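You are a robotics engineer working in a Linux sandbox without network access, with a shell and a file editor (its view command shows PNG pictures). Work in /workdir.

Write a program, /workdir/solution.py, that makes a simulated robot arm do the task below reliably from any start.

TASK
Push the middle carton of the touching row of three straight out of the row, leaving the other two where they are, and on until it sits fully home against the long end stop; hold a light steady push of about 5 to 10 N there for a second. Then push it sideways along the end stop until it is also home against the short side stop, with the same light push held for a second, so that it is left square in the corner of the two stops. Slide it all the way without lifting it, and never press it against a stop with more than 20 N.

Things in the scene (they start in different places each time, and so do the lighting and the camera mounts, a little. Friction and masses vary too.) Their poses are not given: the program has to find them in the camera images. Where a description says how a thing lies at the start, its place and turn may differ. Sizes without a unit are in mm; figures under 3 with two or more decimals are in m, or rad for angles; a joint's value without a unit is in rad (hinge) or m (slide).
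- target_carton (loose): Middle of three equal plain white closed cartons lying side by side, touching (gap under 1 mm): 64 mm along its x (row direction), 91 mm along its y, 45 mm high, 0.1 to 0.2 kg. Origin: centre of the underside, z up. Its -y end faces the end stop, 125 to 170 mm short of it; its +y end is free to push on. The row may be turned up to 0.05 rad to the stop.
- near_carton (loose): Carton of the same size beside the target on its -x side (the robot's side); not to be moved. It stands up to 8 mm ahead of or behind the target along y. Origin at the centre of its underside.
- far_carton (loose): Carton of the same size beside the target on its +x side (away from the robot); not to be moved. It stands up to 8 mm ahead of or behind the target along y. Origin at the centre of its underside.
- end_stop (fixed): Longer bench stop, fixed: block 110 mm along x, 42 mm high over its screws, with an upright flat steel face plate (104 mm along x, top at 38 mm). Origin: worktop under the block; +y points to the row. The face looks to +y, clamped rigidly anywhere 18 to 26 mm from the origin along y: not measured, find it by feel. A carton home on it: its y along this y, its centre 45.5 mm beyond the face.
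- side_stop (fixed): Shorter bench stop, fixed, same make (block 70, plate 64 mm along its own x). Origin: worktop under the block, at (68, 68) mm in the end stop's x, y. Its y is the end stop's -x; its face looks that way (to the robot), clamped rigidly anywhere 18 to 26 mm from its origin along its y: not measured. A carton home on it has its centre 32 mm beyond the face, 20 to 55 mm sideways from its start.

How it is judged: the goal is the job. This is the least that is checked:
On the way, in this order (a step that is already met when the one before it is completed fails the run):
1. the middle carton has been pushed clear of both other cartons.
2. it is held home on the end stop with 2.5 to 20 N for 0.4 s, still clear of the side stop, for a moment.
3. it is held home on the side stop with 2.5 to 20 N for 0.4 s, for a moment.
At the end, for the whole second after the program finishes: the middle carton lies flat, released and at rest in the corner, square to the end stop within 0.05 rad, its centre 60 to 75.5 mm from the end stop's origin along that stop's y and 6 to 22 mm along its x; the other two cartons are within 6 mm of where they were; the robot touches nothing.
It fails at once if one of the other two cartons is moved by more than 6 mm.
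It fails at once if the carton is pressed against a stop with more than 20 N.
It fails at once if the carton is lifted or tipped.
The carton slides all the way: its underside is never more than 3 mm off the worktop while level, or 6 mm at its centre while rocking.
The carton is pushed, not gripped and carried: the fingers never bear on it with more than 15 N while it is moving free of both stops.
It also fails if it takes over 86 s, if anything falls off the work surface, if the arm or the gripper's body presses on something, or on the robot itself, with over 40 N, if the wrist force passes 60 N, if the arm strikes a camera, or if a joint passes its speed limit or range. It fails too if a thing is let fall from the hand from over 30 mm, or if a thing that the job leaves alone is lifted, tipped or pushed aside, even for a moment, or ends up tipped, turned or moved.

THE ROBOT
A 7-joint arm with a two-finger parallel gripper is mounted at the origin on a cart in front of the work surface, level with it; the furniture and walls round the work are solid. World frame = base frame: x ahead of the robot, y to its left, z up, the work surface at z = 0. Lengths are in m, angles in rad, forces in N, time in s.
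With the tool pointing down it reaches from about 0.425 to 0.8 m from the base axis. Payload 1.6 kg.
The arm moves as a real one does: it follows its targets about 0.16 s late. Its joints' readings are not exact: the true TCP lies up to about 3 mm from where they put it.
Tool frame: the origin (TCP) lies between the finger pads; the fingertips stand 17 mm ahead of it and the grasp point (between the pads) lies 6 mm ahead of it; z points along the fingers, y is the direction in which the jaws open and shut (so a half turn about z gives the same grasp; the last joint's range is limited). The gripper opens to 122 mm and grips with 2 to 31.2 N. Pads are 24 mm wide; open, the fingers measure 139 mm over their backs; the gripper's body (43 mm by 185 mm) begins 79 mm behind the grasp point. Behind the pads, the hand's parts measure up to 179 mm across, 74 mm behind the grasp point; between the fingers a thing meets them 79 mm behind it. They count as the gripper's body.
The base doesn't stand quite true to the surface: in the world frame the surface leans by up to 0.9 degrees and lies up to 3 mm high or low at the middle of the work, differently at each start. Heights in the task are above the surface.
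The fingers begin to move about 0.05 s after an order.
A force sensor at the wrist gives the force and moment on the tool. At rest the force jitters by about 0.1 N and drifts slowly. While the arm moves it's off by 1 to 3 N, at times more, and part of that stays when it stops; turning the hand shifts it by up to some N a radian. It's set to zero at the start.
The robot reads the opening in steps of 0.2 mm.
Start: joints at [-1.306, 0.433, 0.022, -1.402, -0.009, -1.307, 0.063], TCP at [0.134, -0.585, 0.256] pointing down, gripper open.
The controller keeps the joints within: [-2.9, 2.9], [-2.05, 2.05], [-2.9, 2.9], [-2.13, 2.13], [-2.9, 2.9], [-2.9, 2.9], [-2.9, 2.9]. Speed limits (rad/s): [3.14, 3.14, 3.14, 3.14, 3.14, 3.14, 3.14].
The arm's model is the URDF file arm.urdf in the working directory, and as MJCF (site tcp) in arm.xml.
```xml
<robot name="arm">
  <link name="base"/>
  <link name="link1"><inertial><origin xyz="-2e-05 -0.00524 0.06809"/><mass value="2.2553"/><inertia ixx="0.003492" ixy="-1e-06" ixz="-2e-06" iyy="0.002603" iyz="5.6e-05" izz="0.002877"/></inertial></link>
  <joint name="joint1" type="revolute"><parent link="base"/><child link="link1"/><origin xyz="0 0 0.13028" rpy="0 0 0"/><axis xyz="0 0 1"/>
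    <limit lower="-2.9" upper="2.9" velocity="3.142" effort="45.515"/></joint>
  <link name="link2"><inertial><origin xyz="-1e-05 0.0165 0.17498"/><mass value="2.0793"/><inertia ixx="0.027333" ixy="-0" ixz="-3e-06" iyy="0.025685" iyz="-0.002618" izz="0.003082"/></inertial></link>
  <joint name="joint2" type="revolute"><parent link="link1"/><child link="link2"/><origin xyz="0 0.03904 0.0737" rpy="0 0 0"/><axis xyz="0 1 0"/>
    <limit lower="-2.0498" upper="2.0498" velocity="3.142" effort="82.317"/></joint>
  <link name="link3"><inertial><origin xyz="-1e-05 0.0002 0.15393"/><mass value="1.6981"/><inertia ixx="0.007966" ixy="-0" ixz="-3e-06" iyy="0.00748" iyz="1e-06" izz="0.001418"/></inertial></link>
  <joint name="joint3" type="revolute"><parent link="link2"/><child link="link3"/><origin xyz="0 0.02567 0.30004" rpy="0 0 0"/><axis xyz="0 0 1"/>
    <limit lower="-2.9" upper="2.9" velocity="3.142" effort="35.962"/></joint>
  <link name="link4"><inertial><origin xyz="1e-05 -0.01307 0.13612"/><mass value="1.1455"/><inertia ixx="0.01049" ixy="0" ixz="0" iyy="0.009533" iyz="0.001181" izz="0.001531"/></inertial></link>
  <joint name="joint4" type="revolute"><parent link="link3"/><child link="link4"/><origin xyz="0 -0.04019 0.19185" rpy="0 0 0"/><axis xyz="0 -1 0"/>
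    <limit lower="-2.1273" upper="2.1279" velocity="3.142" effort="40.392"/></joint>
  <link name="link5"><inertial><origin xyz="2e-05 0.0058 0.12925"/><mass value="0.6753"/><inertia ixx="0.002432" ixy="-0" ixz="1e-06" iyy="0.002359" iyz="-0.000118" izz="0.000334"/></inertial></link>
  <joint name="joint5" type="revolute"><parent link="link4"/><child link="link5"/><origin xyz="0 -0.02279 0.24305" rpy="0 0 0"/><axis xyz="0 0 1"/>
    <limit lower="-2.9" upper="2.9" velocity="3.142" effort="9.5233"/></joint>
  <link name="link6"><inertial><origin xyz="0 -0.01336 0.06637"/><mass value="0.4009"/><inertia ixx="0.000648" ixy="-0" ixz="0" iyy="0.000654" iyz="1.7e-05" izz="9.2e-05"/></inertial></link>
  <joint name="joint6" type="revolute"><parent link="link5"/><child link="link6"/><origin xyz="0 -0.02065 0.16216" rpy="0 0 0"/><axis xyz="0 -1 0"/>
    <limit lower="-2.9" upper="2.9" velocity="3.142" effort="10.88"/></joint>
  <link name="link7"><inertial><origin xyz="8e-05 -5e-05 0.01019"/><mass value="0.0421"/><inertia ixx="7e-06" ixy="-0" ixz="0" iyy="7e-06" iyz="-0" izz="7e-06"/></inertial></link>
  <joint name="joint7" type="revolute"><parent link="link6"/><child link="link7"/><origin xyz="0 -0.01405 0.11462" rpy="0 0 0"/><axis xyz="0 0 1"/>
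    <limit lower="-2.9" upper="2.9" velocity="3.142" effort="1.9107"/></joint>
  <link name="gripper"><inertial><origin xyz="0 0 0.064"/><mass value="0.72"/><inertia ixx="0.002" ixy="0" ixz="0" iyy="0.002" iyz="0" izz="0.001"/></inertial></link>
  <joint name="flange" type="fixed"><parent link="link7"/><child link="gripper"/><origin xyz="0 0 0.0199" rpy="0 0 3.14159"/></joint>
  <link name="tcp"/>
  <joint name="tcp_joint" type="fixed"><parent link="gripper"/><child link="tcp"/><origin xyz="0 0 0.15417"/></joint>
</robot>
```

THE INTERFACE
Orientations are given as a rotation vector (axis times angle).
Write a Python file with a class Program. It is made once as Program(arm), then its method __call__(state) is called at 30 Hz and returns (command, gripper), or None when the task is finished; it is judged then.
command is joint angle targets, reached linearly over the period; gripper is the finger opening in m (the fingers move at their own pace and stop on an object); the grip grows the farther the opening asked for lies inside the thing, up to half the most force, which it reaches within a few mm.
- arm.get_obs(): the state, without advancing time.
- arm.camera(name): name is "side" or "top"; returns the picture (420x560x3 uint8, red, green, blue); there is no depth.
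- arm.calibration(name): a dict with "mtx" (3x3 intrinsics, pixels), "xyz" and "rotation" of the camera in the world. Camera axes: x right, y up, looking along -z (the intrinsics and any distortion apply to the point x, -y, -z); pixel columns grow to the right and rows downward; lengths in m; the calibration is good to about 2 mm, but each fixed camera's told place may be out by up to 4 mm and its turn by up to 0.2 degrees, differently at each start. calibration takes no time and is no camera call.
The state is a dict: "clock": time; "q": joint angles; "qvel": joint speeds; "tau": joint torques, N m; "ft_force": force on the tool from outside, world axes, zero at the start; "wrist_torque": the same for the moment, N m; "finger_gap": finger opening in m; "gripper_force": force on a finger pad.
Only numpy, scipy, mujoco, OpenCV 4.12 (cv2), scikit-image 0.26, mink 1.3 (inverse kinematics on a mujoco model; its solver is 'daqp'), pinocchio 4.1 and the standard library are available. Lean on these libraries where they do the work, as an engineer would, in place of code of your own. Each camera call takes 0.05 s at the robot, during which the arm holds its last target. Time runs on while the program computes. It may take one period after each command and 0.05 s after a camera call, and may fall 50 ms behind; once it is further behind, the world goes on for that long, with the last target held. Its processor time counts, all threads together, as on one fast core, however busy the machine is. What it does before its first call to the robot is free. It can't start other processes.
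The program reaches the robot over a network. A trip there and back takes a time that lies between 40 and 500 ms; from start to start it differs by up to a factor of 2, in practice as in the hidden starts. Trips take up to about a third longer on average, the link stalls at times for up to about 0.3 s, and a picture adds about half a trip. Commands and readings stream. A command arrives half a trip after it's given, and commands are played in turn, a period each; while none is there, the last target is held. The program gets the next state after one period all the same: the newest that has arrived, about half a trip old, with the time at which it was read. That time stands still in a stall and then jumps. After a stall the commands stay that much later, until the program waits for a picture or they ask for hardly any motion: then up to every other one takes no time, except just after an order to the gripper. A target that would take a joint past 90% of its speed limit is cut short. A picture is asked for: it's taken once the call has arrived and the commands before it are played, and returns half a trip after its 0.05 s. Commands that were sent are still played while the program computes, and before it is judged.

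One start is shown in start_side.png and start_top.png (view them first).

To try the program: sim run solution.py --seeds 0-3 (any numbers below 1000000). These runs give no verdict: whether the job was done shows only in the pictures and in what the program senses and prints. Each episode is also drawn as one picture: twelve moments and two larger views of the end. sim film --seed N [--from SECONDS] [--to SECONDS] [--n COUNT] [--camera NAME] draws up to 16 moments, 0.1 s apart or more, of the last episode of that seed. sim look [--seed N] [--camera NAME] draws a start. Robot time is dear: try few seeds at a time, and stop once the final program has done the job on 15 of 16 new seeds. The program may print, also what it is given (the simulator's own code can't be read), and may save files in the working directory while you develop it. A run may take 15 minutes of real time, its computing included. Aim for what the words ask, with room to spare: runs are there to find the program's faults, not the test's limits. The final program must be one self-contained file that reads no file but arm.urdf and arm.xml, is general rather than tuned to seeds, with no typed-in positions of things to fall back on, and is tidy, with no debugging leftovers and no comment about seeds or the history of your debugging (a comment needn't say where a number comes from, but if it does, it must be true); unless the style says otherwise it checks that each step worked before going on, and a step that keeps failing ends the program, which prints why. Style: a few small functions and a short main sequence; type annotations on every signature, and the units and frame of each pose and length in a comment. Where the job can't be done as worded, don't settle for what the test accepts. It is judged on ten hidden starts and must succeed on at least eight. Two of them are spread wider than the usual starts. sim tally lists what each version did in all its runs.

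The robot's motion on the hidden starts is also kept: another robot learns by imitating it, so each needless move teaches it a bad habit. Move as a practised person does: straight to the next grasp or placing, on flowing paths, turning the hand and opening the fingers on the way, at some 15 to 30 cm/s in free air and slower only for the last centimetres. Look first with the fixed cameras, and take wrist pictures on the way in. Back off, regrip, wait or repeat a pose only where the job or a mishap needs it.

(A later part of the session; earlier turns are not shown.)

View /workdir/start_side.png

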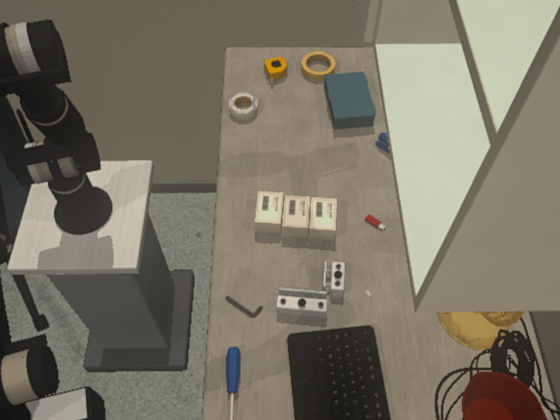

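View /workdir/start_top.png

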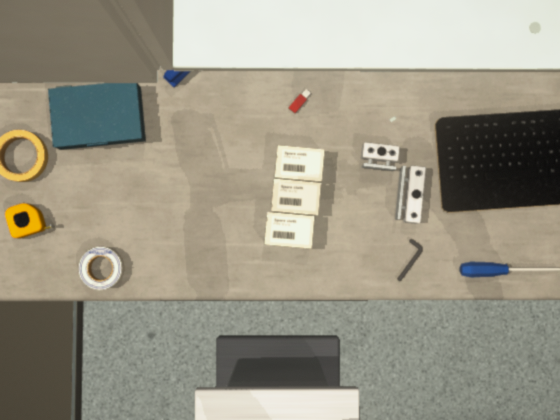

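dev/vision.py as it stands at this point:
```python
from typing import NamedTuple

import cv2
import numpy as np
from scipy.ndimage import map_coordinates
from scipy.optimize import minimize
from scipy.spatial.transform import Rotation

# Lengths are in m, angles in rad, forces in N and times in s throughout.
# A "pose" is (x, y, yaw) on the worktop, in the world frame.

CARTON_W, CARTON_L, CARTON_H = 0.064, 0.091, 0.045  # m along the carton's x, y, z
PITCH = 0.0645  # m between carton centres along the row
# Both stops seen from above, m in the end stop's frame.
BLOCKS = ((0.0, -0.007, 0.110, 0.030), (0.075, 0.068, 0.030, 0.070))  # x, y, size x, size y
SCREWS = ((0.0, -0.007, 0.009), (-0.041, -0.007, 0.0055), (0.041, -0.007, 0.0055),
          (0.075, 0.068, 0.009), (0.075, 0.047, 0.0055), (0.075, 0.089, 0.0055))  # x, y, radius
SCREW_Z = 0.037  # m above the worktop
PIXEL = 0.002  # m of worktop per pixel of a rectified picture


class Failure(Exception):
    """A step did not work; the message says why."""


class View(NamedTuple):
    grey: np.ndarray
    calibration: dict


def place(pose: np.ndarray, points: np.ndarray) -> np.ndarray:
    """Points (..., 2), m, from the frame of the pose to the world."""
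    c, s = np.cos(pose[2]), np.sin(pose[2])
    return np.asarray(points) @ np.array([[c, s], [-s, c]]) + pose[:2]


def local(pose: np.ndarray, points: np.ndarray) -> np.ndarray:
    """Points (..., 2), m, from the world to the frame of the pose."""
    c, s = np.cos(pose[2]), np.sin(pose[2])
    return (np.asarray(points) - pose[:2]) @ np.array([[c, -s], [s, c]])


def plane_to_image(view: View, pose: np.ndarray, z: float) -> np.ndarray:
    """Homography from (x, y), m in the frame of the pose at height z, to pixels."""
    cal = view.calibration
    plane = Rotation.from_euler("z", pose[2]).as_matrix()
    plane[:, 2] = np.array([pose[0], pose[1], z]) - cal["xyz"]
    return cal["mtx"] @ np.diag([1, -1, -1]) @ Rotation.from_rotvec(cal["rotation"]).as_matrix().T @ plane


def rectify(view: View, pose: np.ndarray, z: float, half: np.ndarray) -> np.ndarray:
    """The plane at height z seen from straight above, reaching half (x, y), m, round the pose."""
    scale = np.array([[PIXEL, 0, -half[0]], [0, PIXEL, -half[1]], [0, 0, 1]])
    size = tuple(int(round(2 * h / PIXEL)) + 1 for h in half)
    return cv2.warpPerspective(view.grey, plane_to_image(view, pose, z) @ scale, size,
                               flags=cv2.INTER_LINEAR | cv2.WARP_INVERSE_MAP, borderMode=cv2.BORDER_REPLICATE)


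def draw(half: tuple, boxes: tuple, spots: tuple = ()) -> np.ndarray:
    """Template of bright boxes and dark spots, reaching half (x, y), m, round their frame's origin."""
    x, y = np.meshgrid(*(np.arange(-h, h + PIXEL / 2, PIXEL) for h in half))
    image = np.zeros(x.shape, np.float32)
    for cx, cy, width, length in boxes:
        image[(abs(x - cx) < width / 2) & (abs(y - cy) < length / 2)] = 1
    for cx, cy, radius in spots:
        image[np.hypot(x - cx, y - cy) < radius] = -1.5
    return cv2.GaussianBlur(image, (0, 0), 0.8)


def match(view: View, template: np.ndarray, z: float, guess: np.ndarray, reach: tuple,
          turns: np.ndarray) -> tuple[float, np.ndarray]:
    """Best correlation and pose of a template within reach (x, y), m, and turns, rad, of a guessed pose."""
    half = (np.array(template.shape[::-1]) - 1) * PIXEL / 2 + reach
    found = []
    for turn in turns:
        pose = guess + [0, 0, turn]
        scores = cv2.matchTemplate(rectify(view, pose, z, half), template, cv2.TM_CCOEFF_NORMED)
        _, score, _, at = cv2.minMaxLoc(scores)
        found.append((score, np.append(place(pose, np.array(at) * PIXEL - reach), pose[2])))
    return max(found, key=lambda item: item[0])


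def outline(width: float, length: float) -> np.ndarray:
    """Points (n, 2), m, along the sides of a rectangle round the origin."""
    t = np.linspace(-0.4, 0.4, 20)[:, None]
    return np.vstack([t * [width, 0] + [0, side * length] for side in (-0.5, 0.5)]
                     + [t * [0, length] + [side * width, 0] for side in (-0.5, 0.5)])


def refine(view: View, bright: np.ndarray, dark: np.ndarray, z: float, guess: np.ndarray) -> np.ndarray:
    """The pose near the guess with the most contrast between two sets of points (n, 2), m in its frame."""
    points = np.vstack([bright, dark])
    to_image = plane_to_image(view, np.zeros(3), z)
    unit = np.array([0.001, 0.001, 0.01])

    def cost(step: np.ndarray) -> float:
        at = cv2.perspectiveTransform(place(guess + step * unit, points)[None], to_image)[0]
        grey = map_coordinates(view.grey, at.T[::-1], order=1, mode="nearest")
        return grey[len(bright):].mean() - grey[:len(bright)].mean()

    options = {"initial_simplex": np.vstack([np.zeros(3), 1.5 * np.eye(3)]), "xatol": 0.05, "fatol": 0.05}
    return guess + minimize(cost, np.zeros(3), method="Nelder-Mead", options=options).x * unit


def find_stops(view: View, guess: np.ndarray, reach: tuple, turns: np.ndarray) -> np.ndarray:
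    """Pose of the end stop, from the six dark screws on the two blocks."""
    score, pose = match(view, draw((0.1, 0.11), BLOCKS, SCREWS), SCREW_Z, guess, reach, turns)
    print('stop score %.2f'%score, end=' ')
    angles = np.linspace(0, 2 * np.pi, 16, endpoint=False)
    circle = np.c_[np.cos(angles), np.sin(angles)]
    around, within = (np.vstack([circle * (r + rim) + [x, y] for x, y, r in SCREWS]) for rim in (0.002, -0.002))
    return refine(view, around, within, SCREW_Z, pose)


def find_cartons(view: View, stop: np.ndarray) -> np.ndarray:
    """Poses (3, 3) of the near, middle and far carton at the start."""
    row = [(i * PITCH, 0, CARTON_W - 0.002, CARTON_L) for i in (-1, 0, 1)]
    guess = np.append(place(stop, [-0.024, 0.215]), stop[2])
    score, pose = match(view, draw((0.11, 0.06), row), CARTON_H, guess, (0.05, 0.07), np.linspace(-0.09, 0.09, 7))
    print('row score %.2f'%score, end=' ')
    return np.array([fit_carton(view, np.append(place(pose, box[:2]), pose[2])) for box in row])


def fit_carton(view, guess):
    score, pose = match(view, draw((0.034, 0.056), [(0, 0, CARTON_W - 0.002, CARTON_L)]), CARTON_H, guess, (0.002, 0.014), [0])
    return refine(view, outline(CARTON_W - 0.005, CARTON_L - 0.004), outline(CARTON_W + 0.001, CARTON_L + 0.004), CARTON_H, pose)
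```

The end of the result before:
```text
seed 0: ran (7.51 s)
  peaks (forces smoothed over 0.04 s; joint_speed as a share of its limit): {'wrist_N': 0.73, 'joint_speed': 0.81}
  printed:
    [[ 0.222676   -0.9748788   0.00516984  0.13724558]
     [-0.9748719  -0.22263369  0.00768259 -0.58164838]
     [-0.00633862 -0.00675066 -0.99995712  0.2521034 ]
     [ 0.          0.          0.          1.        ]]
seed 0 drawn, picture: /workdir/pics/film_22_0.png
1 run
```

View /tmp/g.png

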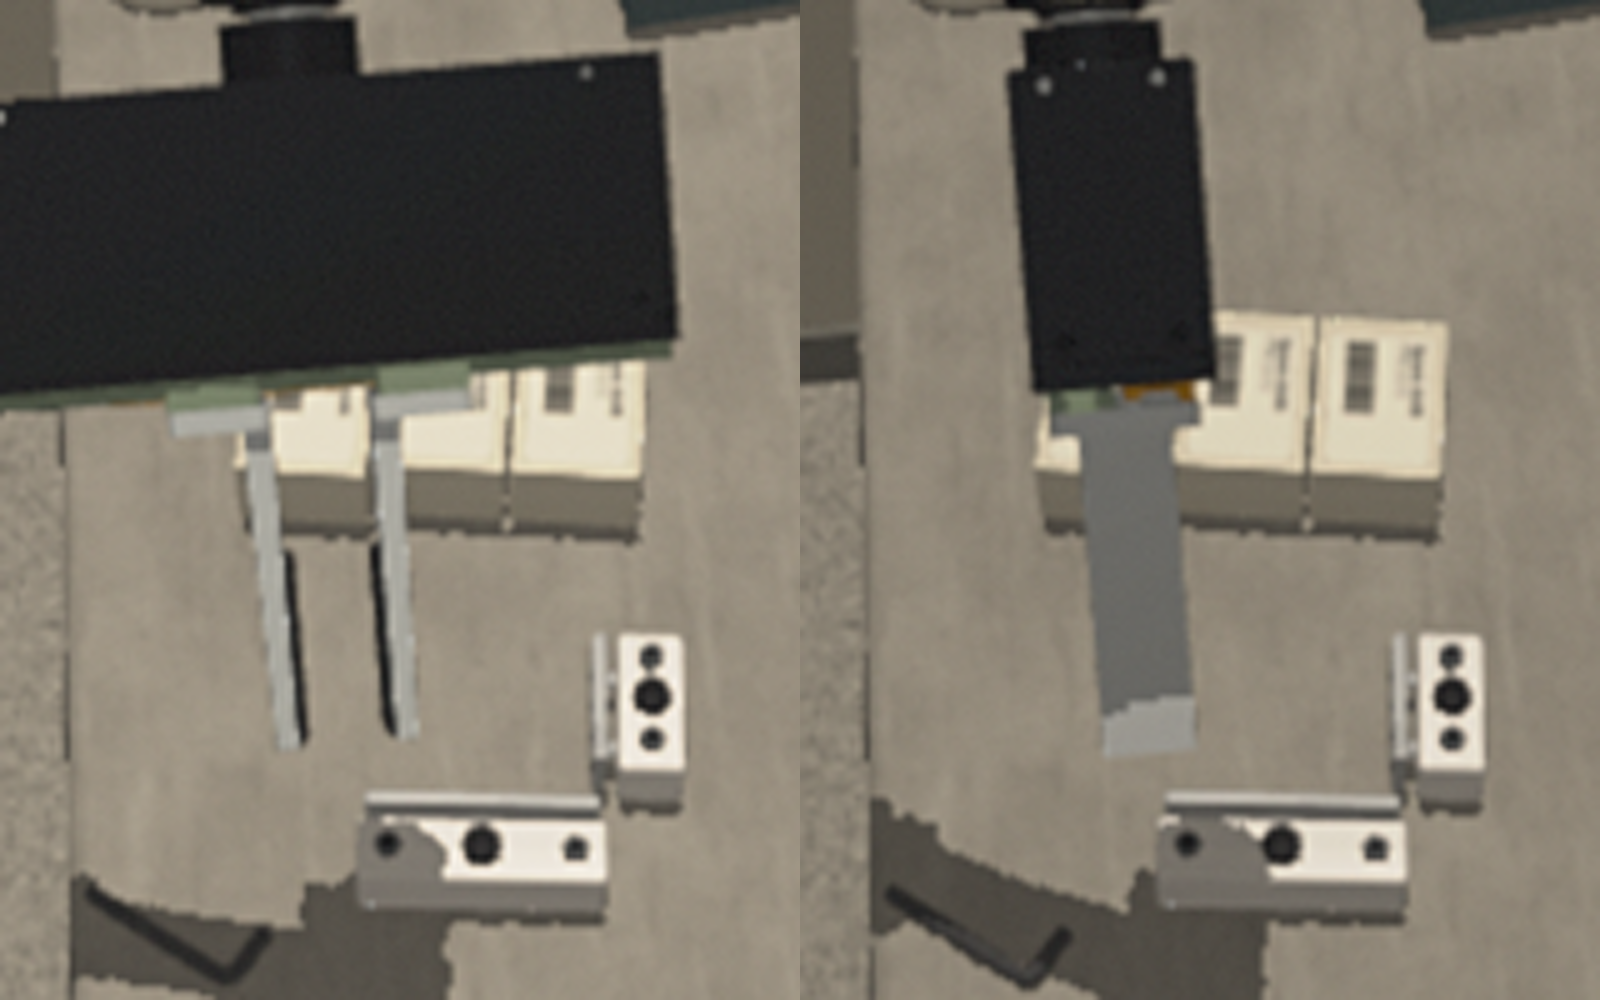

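```bash
cd /workdir; cat > solution.py <<'E'
"""Push the middle carton out of its row, home on the end stop, then home on the side stop.

Lengths are in m, angles in rad, forces in N and times in s throughout.
A "pose" is (x, y, yaw) of a thing on the worktop, in the world frame.
A "hand" is (x, y, z, yaw, lean): the point midway between the fingertips in the world frame, the
turn of the jaw axis from world x, and how far the fingertips lean towards the corner of the stops.
"""
from collections.abc import Generator, Iterator
from typing import Any, NamedTuple

import cv2
import mink
import mujoco
import numpy as np
from scipy.ndimage import map_coordinates, uniform_filter1d
from scipy.optimize import minimize
from scipy.spatial.transform import Rotation

PERIOD = 1 / 30  # s

CARTON_W, CARTON_L, CARTON_H = 0.064, 0.091, 0.045  # m along the carton's x, y, z
PITCH = 0.065  # m between carton centres along the row
HOME = np.array([0.014, 0.0675])  # carton centre with both faces at mid travel, m in the end stop's frame
# Both stops seen from above, m in the end stop's frame.
BLOCKS = ((0.0, -0.007, 0.110, 0.030), (0.075, 0.068, 0.030, 0.070))  # x, y, size x, size y
SCREWS = ((0.0, -0.007, 0.009), (-0.041, -0.007, 0.0055), (0.041, -0.007, 0.0055),
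          (0.075, 0.068, 0.009), (0.075, 0.047, 0.0055), (0.075, 0.089, 0.0055))  # x, y, radius
SCREW_Z = 0.037  # m above the worktop
PIXEL = 0.002  # m of worktop per pixel of a rectified picture

TIP = 0.017  # m from the TCP to the fingertips, along tool z
OPENING = 0.020  # m; both fingers bear on the carton and still pass well clear of its neighbours
FINGER_EDGE = 0.012  # m from the hand's axis to the finger edges, along tool x
FINGER_BACK = OPENING / 2 + 0.0085  # m from the hand's axis to a finger's back, along tool y
PUSH_Z = 0.015  # fingertip height while pushing, m in the world frame
LEAN = 0.035  # rad; the tips touch first, so the push is low and cannot tip the carton
STANDOFF = 0.015  # m between finger and carton where the hand comes down

FREE_SPEED, SLIDE_SPEED, TOUCH_SPEED, FEEL_SPEED = 0.30, 0.10, 0.03, 0.004  # m/s
ACCELERATION = 0.6  # m/s^2
FEEL_RANGE = 0.012  # m before and beyond its expected place in which a stop is felt for
PRESS = 7.5  # N

Motion = Iterator[np.ndarray]  # one hand per period


class Failure(Exception):
    """A step did not work; the message says why."""


# ---------------------------------------------------------------- seeing

class View(NamedTuple):
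    grey: np.ndarray
    calibration: dict


def look(arm: Any, camera: str) -> View:
    return View(arm.camera(camera).mean(axis=2, dtype=np.float32), arm.calibration(camera))


def place(pose: np.ndarray, points: Any) -> np.ndarray:
    """Points (..., 2), m, from the frame of the pose to the world."""
    c, s = np.cos(pose[2]), np.sin(pose[2])
    return np.asarray(points) @ np.array([[c, s], [-s, c]]) + pose[:2]


def local(pose: np.ndarray, points: Any) -> np.ndarray:
    """Points (..., 2), m, from the world to the frame of the pose."""
    c, s = np.cos(pose[2]), np.sin(pose[2])
    return (np.asarray(points) - pose[:2]) @ np.array([[c, -s], [s, c]])


def shifted(pose: np.ndarray, offset: Any) -> np.ndarray:
    """The pose moved by an offset (x, y), m in its own frame."""
    return np.append(place(pose, offset), pose[2])


def plane_to_image(view: View, pose: np.ndarray, z: float) -> np.ndarray:
    """Homography to pixels from (x, y), m in the frame of the pose, at world height z."""
    cal = view.calibration
    plane = Rotation.from_euler("z", pose[2]).as_matrix()
    plane[:, 2] = np.array([pose[0], pose[1], z]) - cal["xyz"]
    return cal["mtx"] @ np.diag([1, -1, -1]) @ Rotation.from_rotvec(cal["rotation"]).as_matrix().T @ plane


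def draw(low: tuple, high: tuple, boxes: Any, spots: Any = ()) -> tuple[np.ndarray, np.ndarray]:
    """Template of bright boxes and dark spots between two corners, and its low corner; m in the thing's frame."""
    x, y = np.meshgrid(*(np.arange(a, b + PIXEL / 2, PIXEL) for a, b in zip(low, high)))
    image = np.zeros(x.shape, np.float32)
    for cx, cy, width, length in boxes:
        image[(abs(x - cx) < width / 2) & (abs(y - cy) < length / 2)] = 1
    for cx, cy, radius in spots:
        image[np.hypot(x - cx, y - cy) < radius] = -1.5
    return cv2.GaussianBlur(image, (0, 0), 0.8), np.array(low)


def match(view: View, template: tuple, z: float, guess: np.ndarray, reach: tuple, turns: Any) -> tuple[float, np.ndarray]:
    """Best correlation and pose of a template at height z, within reach (x, y), m, and turns, rad, of a guess."""
    image, low = template
    corner = low - reach
    to_plane = np.array([[PIXEL, 0, corner[0]], [0, PIXEL, corner[1]], [0, 0, 1]])
    size = tuple(n + round(2 * r / PIXEL) for n, r in zip(image.shape[::-1], reach))
    found = []
    for turn in turns:
        pose = guess + [0, 0, turn]
        rectified = cv2.warpPerspective(view.grey, plane_to_image(view, pose, z) @ to_plane, size,
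                                        flags=cv2.INTER_LINEAR | cv2.WARP_INVERSE_MAP, borderMode=cv2.BORDER_REPLICATE)
        _, score, _, at = cv2.minMaxLoc(cv2.matchTemplate(rectified, image, cv2.TM_CCOEFF_NORMED))
        found.append((score, shifted(pose, np.array(at) * PIXEL - reach)))
    return max(found, key=lambda item: item[0])


def refine(view: View, bright: np.ndarray, dark: np.ndarray, z: float, guess: np.ndarray) -> np.ndarray:
    """The pose near the guess with the most contrast between two sets of points (n, 2), m in its frame."""
    points = np.vstack([bright, dark])
    to_image = plane_to_image(view, np.zeros(3), z)
    unit = np.array([0.001, 0.001, 0.01])

    def cost(step: np.ndarray) -> float:
        at = cv2.perspectiveTransform(place(guess + step * unit, points)[None], to_image)[0]
        grey = map_coordinates(view.grey, at.T[::-1], order=1, mode="nearest")
        return grey[len(bright):].mean() - grey[:len(bright)].mean()

    options = {"initial_simplex": np.vstack([np.zeros(3), 1.5 * np.eye(3)]), "xatol": 0.05, "fatol": 0.05}
    return guess + minimize(cost, np.zeros(3), method="Nelder-Mead", options=options).x * unit


def outline(width: float, length: float) -> np.ndarray:
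    """Points (n, 2), m, along the sides of a rectangle round the origin."""
    t = np.linspace(-0.4, 0.4, 20)[:, None]
    return np.vstack([t * [width, 0] + [0, side * length] for side in (-0.5, 0.5)]
                     + [t * [0, length] + [side * width, 0] for side in (-0.5, 0.5)])


def find_stops(view: View, guess: np.ndarray, reach: tuple, turns: Any) -> np.ndarray:
    """Pose of the end stop, from the two bright blocks and their six dark screws."""
    score, pose = match(view, draw((-0.06, -0.026), (0.094, 0.108), BLOCKS, SCREWS), SCREW_Z, guess, reach, turns)
    if score < 0.35:
        raise Failure("the stops were not found in the picture")
    angles = np.linspace(0, 2 * np.pi, 16, endpoint=False)
    circle = np.c_[np.cos(angles), np.sin(angles)]
    around, within = (np.vstack([circle * (r + rim) + [x, y] for x, y, r in SCREWS]) for rim in (0.002, -0.002))
    return refine(view, around, within, SCREW_Z, pose)


def find_carton(view: View, guess: np.ndarray, reach: tuple) -> np.ndarray:
    """Pose of one carton within reach (x, y), m, of a guess, from the edges of its top."""
    top = draw((-0.034, -0.056), (0.034, 0.056), [(0, 0, CARTON_W - 0.002, CARTON_L)])
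    _, pose = match(view, top, CARTON_H, guess, reach, [0])
    inside, outside = outline(CARTON_W - 0.005, CARTON_L - 0.004), outline(CARTON_W + 0.001, CARTON_L + 0.004)
    return refine(view, inside, outside, CARTON_H, pose)


def find_target(view: View, stop: np.ndarray) -> np.ndarray:
    """Pose of the middle carton, searched for where the row can lie in front of the end stop."""
    boxes = [(i * PITCH, 0, CARTON_W - 0.002, CARTON_L) for i in (-1, 0, 1)]
    score, row = match(view, draw((-0.11, -0.06), (0.11, 0.06), boxes), CARTON_H,
                       shifted(stop, HOME + [-0.0375, 0.1475]), (0.05, 0.07), np.linspace(-0.09, 0.09, 7))
    if score < 0.4:
        raise Failure("the row of cartons was not found in the picture")
    cartons = np.array([find_carton(view, shifted(row, box[:2]), (0.002, 0.014)) for box in boxes])
    return np.append(cartons[1, :2], np.median(cartons[:, 2]))


def survey(top: View, side: View) -> tuple[np.ndarray, np.ndarray]:
    """Poses of the end stop and the middle carton, averaged over the cameras to even out their mounting errors."""
    below_camera = np.append(top.calibration["xyz"][:2], 0.0)
    stop = find_stops(top, below_camera, (0.3, 0.4), np.linspace(-0.4, 0.4, 11))
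    stops = np.array([stop, find_stops(side, stop, (0.024, 0.024), [0])])
    cartons = np.array([find_target(top, stops[0]), find_target(side, stops[1])])
    if np.any(abs(cartons[0] - cartons[1]) > [0.02, 0.025, 0.05]):
        raise Failure("the two cameras disagree on where the middle carton is")
    return stops.mean(axis=0), cartons.mean(axis=0)


# ---------------------------------------------------------------- moving

class Robot:
    """The newest state, the hand last commanded, and the kinematics between hands and joints."""

    DOWN = Rotation.from_matrix([[0, -1, 0], [-1, 0, 0], [0, 0, -1]])  # tool frame at zero yaw and lean

    def __init__(self) -> None:
        model = mujoco.MjModel.from_xml_path("arm.xml")
        model.site("tcp").pos[2] += TIP
        self.commanded, self.measured = mink.Configuration(model), mink.Configuration(model)
        self.reach = mink.FrameTask("tcp", "site", position_cost=1.0, orientation_cost=0.5)
        self.elbow_up = mink.PostureTask(model, cost=[0, 0, 0.02, 0, 0, 0, 0], gain=0.02)
        self.elbow_up.set_target(np.zeros(model.nq))
        self.limits = [mink.ConfigurationLimit(model)]
        self.state: dict = {}
        self.hand = np.zeros(5)

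    def begin(self) -> None:
        self.commanded.update(self.state["q"])
        tool = self.commanded.get_transform_frame_to_world("tcp", "site").as_matrix()
        self.hand = np.array([*tool[:3, 3], np.arctan2(-tool[1, 1], -tool[0, 1]), 0.0])

    def tip(self) -> np.ndarray:
        """Where the joint readings put the point between the fingertips, m in the world frame."""
        self.measured.update(self.state["q"])
        return self.measured.get_transform_frame_to_world("tcp", "site").translation()

    def joints(self, hand: np.ndarray) -> np.ndarray:
        """Joint targets that take the arm on to this hand."""
        self.hand = hand
        turn = Rotation.from_euler("z", hand[3]) * Rotation.from_rotvec([-hand[4], -hand[4], 0]) * self.DOWN
        self.reach.set_target(mink.SE3.from_rotation_and_translation(mink.SO3.from_matrix(turn.as_matrix()), hand[:3]))
        for _ in range(2):
            step = mink.solve_ik(self.commanded, [self.reach, self.elbow_up], 1.0, "daqp", 1e-6, limits=self.limits)
            self.commanded.integrate_inplace(step, 1.0)
        return self.commanded.q.copy()


class Leg(NamedTuple):
    hand: np.ndarray  # where the leg ends
    speed: float  # m/s
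    rounding: float = 0.0  # m cut off either side of the corner at its end


def hand_at(pose: np.ndarray, x: float, y: float, z: float = PUSH_Z) -> np.ndarray:
    """The hand square to a pose, at (x, y), m in its frame, and world height z."""
    return np.array([*place(pose, [x, y]), z, pose[2], LEAN])


def route(start: np.ndarray, legs: list[Leg], end_speed: float = 0.0) -> np.ndarray:
    """Hands (n, 5), one per period, along legs with rounded corners, from rest to end_speed, m/s."""
    corners = [start] + [leg.hand for leg in legs]
    t = np.linspace(0, 1, 40)[:, None]
    points, speeds = [start[None]], [[legs[0].speed]]
    for before, leg, after in zip(corners, legs, legs[1:]):
        a, b = (leg.hand + (end - leg.hand) * min(leg.rounding / np.linalg.norm((end - leg.hand)[:3]), 0.5)
                for end in (before, after.hand))
        points.append((1 - t) ** 2 * a + 2 * t * (1 - t) * leg.hand + t ** 2 * b)
        speeds.append(np.linspace(leg.speed, after.speed, len(t)))
    points, speeds = np.vstack(points + [corners[-1]]), np.concatenate(speeds + [[legs[-1].speed]])
    along = np.append(0, np.cumsum(np.linalg.norm(np.diff(points[:, :3], axis=0), axis=1)))
    s, ds = np.linspace(0, along[-1], int(along[-1] / 0.0005) + 3, retstep=True)
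    points = np.column_stack([np.interp(s, along, column) for column in points.T])
    bend = np.linalg.norm(np.gradient(np.gradient(points[:, :3], ds, axis=0), ds, axis=0), axis=1)
    squared = np.minimum(np.interp(s, along, speeds) ** 2, ACCELERATION / (bend + 1e-6))
    squared[[0, -1]] = 0, end_speed ** 2
    gain = 2 * ACCELERATION * s
    squared = np.minimum.accumulate(squared - gain) + gain
    squared = np.minimum.accumulate((squared + gain)[::-1])[::-1] - gain
    speed = np.sqrt(np.maximum(squared, 0))
    times = np.append(0, np.cumsum(2 * ds / (speed[1:] + speed[:-1])))
    ticks = np.arange(-PERIOD, times[-1] + 3 * PERIOD, PERIOD)
    hands = np.column_stack([np.interp(ticks, times, column) for column in points.T])
    return uniform_filter1d(hands, 5, axis=0, mode="nearest")


def press(robot: Robot, direction: np.ndarray, name: str) -> Motion:
    step = np.append(direction, [0, 0, 0])
    forces = []
    for i in range(int(2 * FEEL_RANGE / FEEL_SPEED / PERIOD)):
        forces.append(-robot.state["ft_force"][:2] @ direction)
        if i > 14 and np.mean(forces[-2:]) - np.median(forces[10:20]) > 2.5:
            break
        yield robot.hand + step * FEEL_SPEED * PERIOD
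    zero = np.median(forces[10:20])
    for i in range(30):
        yield robot.hand
    for i in range(75):
        f = -robot.state["ft_force"][:2] @ direction - zero
        yield robot.hand + step * np.clip((PRESS - f) * 0.0003, -0.002, 0.002) * PERIOD


def push_to_end_stop(robot: Robot, stop: np.ndarray, carton: np.ndarray) -> Motion:
    behind = CARTON_L / 2 + FINGER_EDGE
    travel = (local(stop, carton[:2])[1] - HOME[1]) / np.cos(carton[2] - stop[2])
    arrival = np.append(place(carton, [0, -travel]), stop[2])
    above = hand_at(carton, 0, behind + STANDOFF + 0.005, 0.115)
    swing = (robot.hand + above) / 2
    swing[:2] *= 1.05 * (np.linalg.norm(robot.hand[:2]) + np.linalg.norm(above[:2])) / 2 / np.linalg.norm(swing[:2])
    yield from route(robot.hand, [
        Leg(swing, FREE_SPEED, 0.25),
        Leg(above, FREE_SPEED, 0.06),
        Leg(hand_at(carton, 0, behind + STANDOFF + 0.005), FREE_SPEED / 2, 0.012),
        Leg(hand_at(carton, 0, behind - 0.01), TOUCH_SPEED, 0.005),
        Leg(hand_at(carton, 0, behind - CARTON_L - 0.012), SLIDE_SPEED, 0.005),
        Leg(hand_at(arrival, 0, behind + FEEL_RANGE), SLIDE_SPEED)])
    yield from press(robot, place(stop, [0, -1]) - stop[:2], "end stop")
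    return arrival


def push_to_side_stop(robot: Robot, stop: np.ndarray, carton: np.ndarray) -> Motion:
    behind = CARTON_L / 2 + FINGER_EDGE
    beside = -CARTON_W / 2 - FINGER_BACK
    travel = HOME[0] - local(stop, carton[:2])[0]
    yield from route(robot.hand, [
        Leg(hand_at(carton, 0, behind + 0.010), TOUCH_SPEED * 2, 0.005),
        Leg(hand_at(carton, 0, behind + 0.010, 0.085), FREE_SPEED, 0.03),
        Leg(hand_at(carton, beside - STANDOFF, 0.003, 0.085), FREE_SPEED, 0.03),
        Leg(hand_at(carton, beside - STANDOFF, 0.003), FREE_SPEED / 2, 0.008),
        Leg(hand_at(carton, beside + travel - FEEL_RANGE, 0), TOUCH_SPEED)])
    yield from press(robot, place(stop, [0.995, -0.1]) - stop[:2], "side stop")


def withdraw(robot: Robot) -> Motion:
    here = robot.hand[[0, 1, 3]]
    yield from route(robot.hand, [Leg(hand_at(here, -0.015, 0), TOUCH_SPEED * 2, 0.007),
                                  Leg(hand_at(here, -0.025, 0, 0.10), FREE_SPEED)])


def job(arm: Any, robot: Robot) -> Motion:
    robot.begin()
    stop, carton = survey(look(arm, "top"), look(arm, "side"))
    print(stop, carton)
    carton = yield from push_to_end_stop(robot, stop, carton)
    carton = shifted(carton, [0, local(carton, robot.tip()[:2])[1] - CARTON_L / 2 - FINGER_EDGE])
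    yield from push_to_side_stop(robot, stop, carton)
    yield from withdraw(robot)


class Program:
    def __init__(self, arm: Any) -> None:
        cv2.setNumThreads(1)
        self.robot = Robot()
        self.motion = job(arm, self.robot)

    def __call__(self, state: dict) -> tuple[np.ndarray, float] | None:
        self.robot.state = state
        try:
            return self.robot.joints(next(self.motion)), OPENING
        except StopIteration:
            return None
        except Failure as failure:
            print(f"Stopped: {failure}.")
            return None
E
cat > dev/tail.py <<'E'

import pickle, time
_Base = Program
class Program(_Base):
    def __init__(self, arm):
        super().__init__(arm); self.arm=arm; self.log=[]
    def __call__(self, state):
        out = super().__call__(state)
        if out is None:
            pics={n:(self.arm.camera(n),self.arm.calibration(n)) for n in ('side','top')}
            name=f'/workdir/logs/{time.time():.2f}.pkl'; print(name)
            pickle.dump((self.log,pics),open(name,'wb'))
        else:
            g=self.motion; names=[]
            while g is not None and hasattr(g,'gi_code'): names.append(g.gi_code.co_name); g=g.gi_yieldfrom
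            self.log.append(dict(state,hand=self.robot.hand.copy(),tip=self.robot.tip().copy(),cmd=out[0],phase='/'.join(names[1:])))
        return out
E
cat > dev/plot.py <<'E'
import sys,pickle,numpy as np,cv2
def panel(t,Y,title,marks,W=1500,H=230):
    im=np.full((H,W,3),255,np.uint8); lo,hi=Y.min(),Y.max(); hi+=1e-6
    fx=lambda x:(50+(x-t[0])/(t[-1]-t[0])*(W-60)); fy=lambda y:H-15-(y-lo)/(hi-lo)*(H-30)
    st=10**np.floor(np.log10((hi-lo)/3)); st*= 2 if (hi-lo)/st>12 else 1
    for v in np.arange(np.ceil(lo/st)*st,hi,st): cv2.line(im,(50,int(fy(v))),(W,int(fy(v))),(225,)*3); cv2.putText(im,'%g'%round(v,3),(0,int(fy(v))+4),0,.4,0)
    for v in np.arange(np.ceil(t[0]),t[-1]): cv2.line(im,(int(fx(v)),0),(int(fx(v)),H),(225,)*3); cv2.putText(im,'%d'%v,(int(fx(v)),H-2),0,.4,0)
    for m in marks: cv2.line(im,(int(fx(m)),0),(int(fx(m)),H),(200,0,200))
    for y,c in zip(Y.T,[(0,0,255),(0,160,0),(255,0,0)]): cv2.polylines(im,[np.c_[fx(t),fy(y)].astype(np.int32)],False,c,1,cv2.LINE_AA)
    cv2.putText(im,title,(60,12),0,.5,0); return im
if __name__=='__main__':
  out=[]
  for f in sys.argv[1:]:
    L,_=pickle.load(open(f,'rb')); A={k:np.array([l[k] for l in L]) for k in L[0]}
    t=np.arange(len(L))/30; marks=t[1:][A['phase'][1:]!=A['phase'][:-1]]
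    out+=[panel(t,A['ft_force'],'force '+f,marks),panel(t,np.clip((A['hand'][:,:3]-A['tip'])*1000,-8,8),'cmd-meas mm',marks)]
    if len(sys.argv)==2: out+=[panel(t,A['tip']-A['tip'][-1],'tip',marks),panel(t,A['finger_gap'][:,None].clip(0,.023)*1000,'gap',marks),panel(t,(A['clock']-t)[:,None],'clock',marks)]
  cv2.imwrite('/tmp/p.png',np.vstack(out))
E
mkdir -p logs; cat > dev/run.sh <<'E'
cd /workdir; cat solution.py dev/tail.py > dev/logged.py; sim run dev/logged.py --seeds $1
E
cat > dev/offline.py <<'E'
import sys; sys.path.insert(0,'.')
import solution as S, pickle,glob,time,numpy as np
np.set_printoptions(precision=3,suppress=True,linewidth=200)
for f in sorted(glob.glob('data/cap*')):
    D=pickle.load(open(f,'rb'))
    class A:
        camera=lambda s,n:D[n][0]
        calibration=lambda s,n:D[n][1]
    P=S.Program(A()); q=np.array([-1.306, 0.433, 0.022, -1.402, -0.009, -1.307, 0.063]); Q=[];T=[];E=[]
    while True:
        t=time.process_time(); o=P(dict(q=q,ft_force=np.zeros(3),clock=len(Q)/30)); T.append(time.process_time()-t)
        if o is None: break
        q=o[0];Q.append(q); P.robot.state['q']=q; E.append(np.linalg.norm(P.robot.tip()-P.robot.hand[:3]))
    Q=np.array(Q); print(len(Q)/30,abs(Q).max(0),abs(np.diff(Q,axis=0)).max()*30,'%.4f %.3f %.4f'%(max(E),max(T),np.median(T)))
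E
python dev/offline.py
```

```text
[ 0.555 -0.207  0.106] [ 0.512 -0.01   0.108]
29.933333333333334 [1.305 0.569 0.021 1.998 0.063 1.306 1.729] 0.691630995753485 0.0000 0.107 0.0002
[ 0.506 -0.226 -0.117] [ 0.511  0.004 -0.169]
30.633333333333333 [1.305 0.541 0.021 2.109 0.072 1.306 2.032] 0.7603746558372104 0.0000 0.084 0.0002
[ 0.529 -0.173 -0.098] [ 0.524  0.05  -0.129]
30.866666666666667 [1.305 0.567 0.021 2.099 0.071 1.306 2.069] 0.7243754246945855 0.0000 0.087 0.0002
[ 0.583 -0.177  0.019] [0.56  0.026 0.022]
30.166666666666668 [1.305 0.602 0.021 1.938 0.062 1.306 1.856] 0.6542610084478029 0.0000 0.083 0.0002
[ 0.572 -0.155 -0.03 ] [ 0.559  0.049 -0.   ]
30.2 [1.305 0.601 0.021 1.963 0.064 1.306 1.919] 0.6562306501924797 0.0000 0.097 0.0002
[ 0.543 -0.241 -0.051] [ 0.525 -0.009 -0.079]
30.766666666666666 [1.305 0.578 0.021 2.023 0.068 1.306 1.911] 0.7250046250383857 0.0000 0.091 0.0002
[ 0.498 -0.193 -0.101] [ 0.504  0.024 -0.1  ]
30.1 [1.305 0.528 0.021 2.121 0.072 1.306 2.008] 0.747078615146064 0.0000 0.095 0.0002
[ 0.543 -0.059 -0.062] [ 0.539  0.156 -0.08 ]
30.966666666666665 [1.305 0.633 0.021 2.068 0.071 1.306 2.18 ] 0.6621774311511786 0.0000 0.095 0.0002
[ 0.515 -0.2   -0.084] [ 0.511  0.03  -0.101]
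30.633333333333333 [1.305 0.539 0.021 2.103 0.071 1.306 2.016] 0.7381363299151955 0.0000 0.091 0.0002
[ 0.562 -0.221  0.068] [ 0.517 -0.009  0.044]
30.466666666666665 [1.305 0.587 0.021 1.997 0.065 1.306 1.794] 0.7018554530833798 0.0000 0.087 0.0002
[ 0.514 -0.154 -0.113] [ 0.524  0.065 -0.107]
30.3 [1.305 0.57  0.021 2.097 0.07  1.306 2.072] 0.7144131186332237 0.0000 0.087 0.0002
[ 0.559 -0.149  0.068] [0.514 0.061 0.018]
31.0 [1.305 0.558 0.021 2.068 0.069 1.306 1.955] 0.6983516941018442 0.0000 0.095 0.0002
[ 0.555 -0.172 -0.077] [ 0.556  0.054 -0.066]
30.433333333333334 [1.305 0.606 0.021 1.992 0.066 1.306 1.992] 0.6738582759786005 0.0000 0.095 0.0002
[ 0.552 -0.193  0.09 ] [0.509 0.021 0.042]
30.566666666666666 [1.305 0.561 0.021 2.039 0.068 1.306 1.859] 0.707536655373715 0.0000 0.083 0.0002
[ 0.496 -0.152 -0.059] [ 0.494  0.079 -0.028]
30.3 [1.305 0.527 0.075 2.127 0.073 1.306 2.047] 0.7265678604204262 0.0000 0.090 0.0002
[ 0.495 -0.127 -0.105] [ 0.497  0.103 -0.073]
30.7 [1.305 0.546 0.202 2.127 0.086 1.306 2.13 ] 0.9122316783138973 0.0000 0.092 0.0002
[ 0.505 -0.168 -0.037] [ 0.482  0.057 -0.007]
30.633333333333333 [1.305 0.499 0.138 2.127 0.074 1.306 1.997] 0.7605912180667364 0.0000 0.093 0.0002
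[ 0.521 -0.208 -0.031] [ 0.509 -0.007 -0.02 ]
29.8 [1.305 0.532 0.021 2.062 0.068 1.306 1.866] 0.7278586979062474 0.0000 0.096 0.0002
[ 0.51  -0.162 -0.097] [ 0.506  0.044 -0.076]
30.233333333333334 [1.305 0.535 0.021 2.124 0.072 1.306 2.02 ] 0.7335647924457311 0.0000 0.087 0.0002
[ 0.533 -0.046 -0.101] [ 0.53   0.183 -0.107]
31.433333333333334 [1.305 0.642 0.021 2.102 0.076 1.306 2.251] 0.6654104604310107 0.0000 0.085 0.0002
```

```bash
cd /workdir; python - <<'E'
s=open('solution.py').read()
s=s.replace('position_cost=1.0, orientation_cost=0.5)','position_cost=1.0, orientation_cost=[0.03, 0.03, 0.3])')
s=s.replace('[0, 0, 0.02, 0, 0, 0, 0], gain=0.02','[0, 0, 0.1, 0, 0, 0, 0], gain=0.02')
s=s.replace('mink.ConfigurationLimit(model)','mink.ConfigurationLimit(model, min_distance_from_limits=0.03)')
s=s.replace('LEAN = 0.035','LEAN = 0.025')
open('solution.py','w').write(s)
E
python dev/offline.py | grep -v '^\[' | tail -6; sh dev/run.sh 0; python dev/plot.py logs/$(ls logs|tail -1)
```

View /tmp/p.png

```text
30.3 [1.305 0.529 0.021 2.097 0.051 1.306 2.023] 0.7131251142560302 0.0001 0.086 0.0002
30.7 [1.305 0.548 0.032 2.097 0.052 1.306 2.106] 0.7118721095778024 0.0002 0.097 0.0002
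30.633333333333333 [1.305 0.501 0.022 2.097 0.052 1.306 1.973] 0.7303129901349426 0.0002 0.098 0.0002
29.8 [1.305 0.537 0.021 2.051 0.048 1.306 1.844] 0.7132730217470185 0.0000 0.092 0.0002
30.233333333333334 [1.305 0.537 0.021 2.097 0.05  1.306 1.997] 0.7199812758302127 0.0001 0.097 0.0002
31.433333333333334 [1.305 0.643 0.021 2.093 0.053 1.306 2.231] 0.6556274421569852 0.0000 0.090 0.0002
seed 0: ran (31.53 s, 0.07 s of it while the program computed)
  peaks (forces smoothed over 0.04 s; joint_speed as a share of its limit): {'wrist_N': 12.11, 'joint_speed': 0.24}
  printed:
    [ 0.50640618 -0.22566282 -0.1170204 ] [ 0.51127387  0.00428964 -0.16875857]
    /workdir/logs/1799219621.18.pkl
seed 0 drawn, picture: /workdir/pics/film_23_0.png
1 run
```

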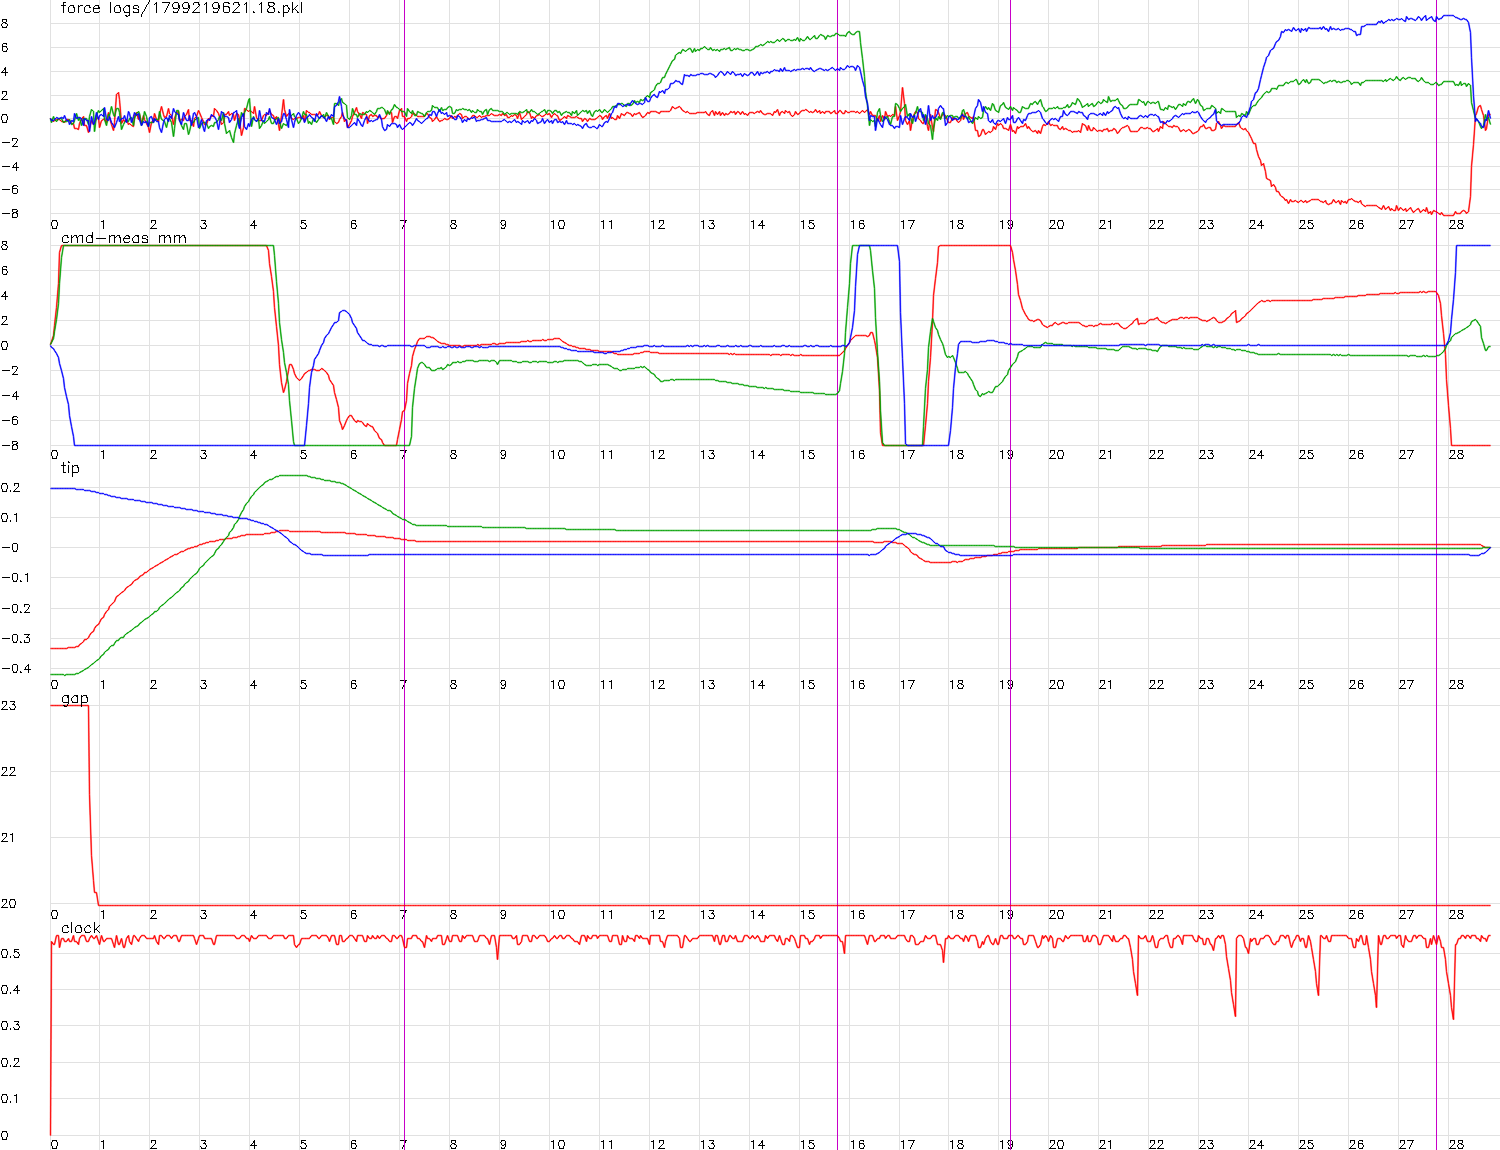

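View /workdir/pics/film_23_0.png

```bash
cd /workdir; cat > dev/ident.py <<'E'
import sys,pickle,numpy as np,mujoco
np.set_printoptions(precision=2,suppress=True,linewidth=220)
m=mujoco.MjModel.from_xml_path('arm.xml'); m.site('tcp').pos[2]+=.017; d=mujoco.MjData(m)
L,_=pickle.load(open(sys.argv[1],'rb')); A={k:np.array([l[k] for l in L]) for k in L[0]}
for t in map(float,sys.argv[2:]):
    i=int(t*30); s=slice(i-3,i+3); d.qpos=A['q'][i]; mujoco.mj_forward(m,d); J=np.zeros((3,7)); mujoco.mj_jacSite(m,d,J,None,0)
    F=A['ft_force'][s].mean(0)
    print(t,'F',F,'M',A['wrist_torque'][s].mean(0),'hand',A['hand'][i,:3]*1e3,'tip',A['tip'][i]*1e3,'\n    JtF',J.T@F,'dq',(A['q'][s]-A['cmd'][s]).mean(0)*1e3,'tau',A['tau'][s].mean(0)-d.qfrc_bias)
E
python dev/ident.py logs/$(ls logs|tail -1) 9 10.5 11.5 12.7 13.1 14.5 15.5 21 23 24.8 25.1 26.8 27.6
```

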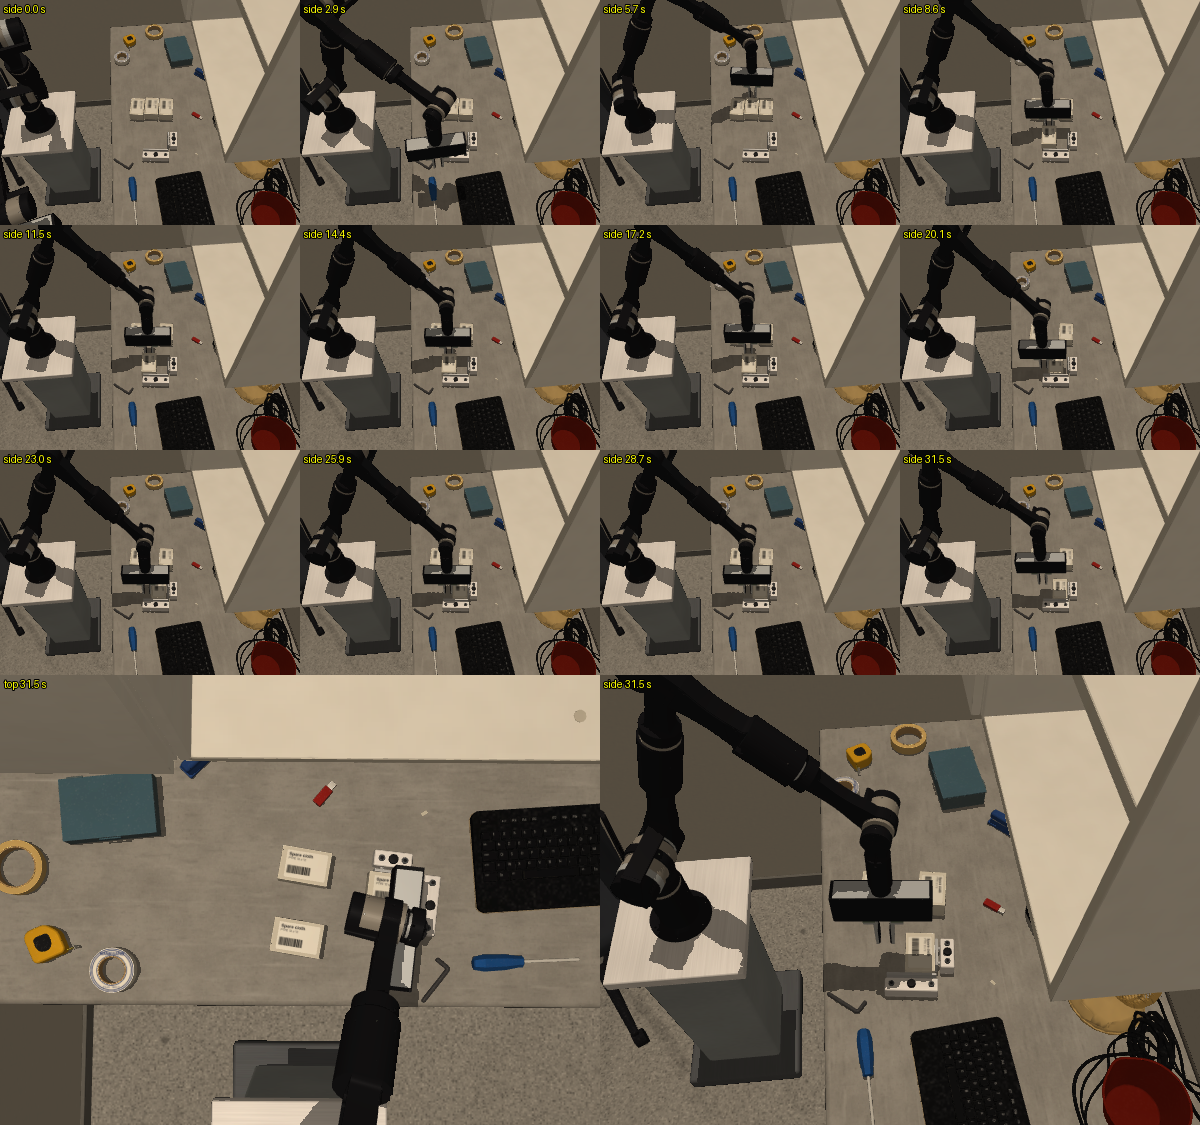

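```text
9.0 F [ 0.34  0.64 -0.22] M [ 0.13 -0.01 -0.  ] hand [491.33 -93.73  15.  ] tip [491.2  -92.49  15.14] 
    JtF [ 0.35  0.06  0.39  0.11  0.12  0.09 -0.  ] dq [ 3.06 -0.7  -0.31 -0.86 -0.32  0.16  3.2 ] tau [-2.12 -3.27  0.24 -0.83  0.26  0.16 -0.08]
10.5 F [ 0.14  0.49 -0.45] M [0.12 0.01 0.  ] hand [490.63 -99.69  15.  ] tip [490.76 -98.44  15.45] 
    JtF [ 0.25  0.21  0.29 -0.07  0.1   0.03  0.  ] dq [ 2.96 -1.16 -0.4  -0.65 -0.19  0.21  3.35] tau [-2.05  3.01  1.34  2.24  0.28 -0.32 -0.07]
11.5 F [0.36 1.2  1.16] M [ 0.23  0.   -0.  ] hand [ 490.16 -103.67   15.  ] tip [ 490.94 -101.69   15.37] 
    JtF [ 0.62 -0.62  0.61  0.43  0.19  0.08  0.  ] dq [ 3.53 -0.71  0.49  0.26  0.08  0.14  3.22] tau [-2.46  6.93  0.56  1.75  0.22 -0.3  -0.12]
12.7 F [0.75 5.7  3.34] M [ 1.02 -0.1   0.03] hand [ 489.82 -106.58   15.  ] tip [ 490.51 -103.85   15.1 ] 
    JtF [ 2.87 -1.67  2.87  0.88  0.97  0.08 -0.  ] dq [ 2.25 -0.45  2.2   0.22  2.97 -0.32 -0.26] tau [-4.88  7.96 -1.55  1.25 -0.92 -0.32 -0.11]
13.1 F [0.53 5.92 3.75] M [ 1.03 -0.07  0.02] hand [ 489.82 -106.58   15.  ] tip [ 490.49 -103.82   15.05] 
    JtF [ 2.96 -1.83  2.93  0.84  1.01  0.01  0.  ] dq [ 2.21 -0.32  2.21  0.43  3.01 -0.69 -0.34] tau [-4.9   7.81 -1.59  1.22 -0.94 -0.26 -0.06]
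14.5 F [0.53 6.48 4.01] M [ 1.15 -0.08  0.01] hand [ 489.73 -107.38   15.  ] tip [ 490.5  -103.82   15.08] 
    JtF [ 3.23 -1.94  3.21  0.86  1.1  -0.01 -0.  ] dq [ 3.32 -0.47  2.47  0.29  3.46 -0.65  0.48] tau [-5.3   7.88 -1.52  1.3  -0.95 -0.27 -0.09]
15.5 F [0.57 6.97 4.16] M [ 1.24 -0.09  0.02] hand [ 489.68 -107.79   15.  ] tip [ 490.56 -103.87   15.12] 
    JtF [ 3.48 -2.01  3.46  0.88  1.19 -0.01  0.  ] dq [ 3.8  -0.54  2.66  0.23  3.78 -0.63  1.  ] tau [-5.58  7.96 -1.61  1.36 -0.93 -0.28 -0.11]
21.0 F [-0.96  1.28  0.38] M [0.2  0.16 0.  ] hand [ 472.46 -160.37   15.  ] tip [ 470.79 -160.11   15.01] 
    JtF [ 0.45  0.05  0.4  -0.67  0.21 -0.37  0.  ] dq [ 0.03 -2.19 -0.29 -4.21 -0.09  2.01  0.02] tau [ 1.24  6.42 -0.05  2.72  0.21  0.01  0.09]
23.0 F [-0.95  1.4   0.39] M [0.21 0.18 0.  ] hand [ 480.27 -162.09   15.  ] tip [ 478.15 -161.76   15.02] 
    JtF [ 0.52  0.04  0.46 -0.68  0.24 -0.37 -0.  ] dq [-0.3  -2.88 -0.24 -5.52  0.06  2.51  0.01] tau [1.48 6.53 1.09 2.78 0.18 0.02 0.08]
24.8 F [-6.86  3.03  7.43] M [ 0.44  0.98 -0.02] hand [ 485.09 -163.15   15.  ] tip [ 481.51 -162.39   15.02] 
    JtF [ 0.35 -2.37 -0.38 -2.6   0.28 -2.2   0.  ] dq [-0.09 -1.96 -0.3  -3.46  0.64 -6.    0.71] tau [ 1.71  8.59  1.34  4.61  0.21  1.36 -0.11]
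25.1 F [-6.98  3.11  7.48] M [ 0.44  0.99 -0.01] hand [ 485.09 -163.15   15.  ] tip [ 481.51 -162.41   15.03] 
    JtF [ 0.36 -2.37 -0.37 -2.66  0.29 -2.24  0.  ] dq [-0.09 -1.84 -0.31 -3.21  0.66 -6.45  0.61] tau [ 1.7   8.63  1.34  4.68  0.2   1.35 -0.1 ]
26.8 F [-7.54  3.26  8.25] M [ 0.47  1.07 -0.02] hand [ 485.61 -163.27   15.  ] tip [ 481.49 -162.42   15.06] 
    JtF [ 0.34 -2.65 -0.46 -2.82  0.29 -2.42 -0.  ] dq [-0.13 -2.22 -0.35 -3.86  0.68 -7.15  0.04] tau [ 1.7   8.83  1.37  4.86  0.18  1.52 -0.09]
27.6 F [-7.79  3.02  8.53] M [ 0.43  1.1  -0.02] hand [ 485.74 -163.3    15.  ] tip [ 481.48 -162.41   15.05] 
    JtF [ 0.19 -2.75 -0.65 -2.86  0.23 -2.48  0.  ] dq [ 0.1  -2.23 -0.5  -3.88  0.49 -7.53 -0.02] tau [ 1.37  8.85  1.34  4.93  0.22  1.54 -0.06]
```

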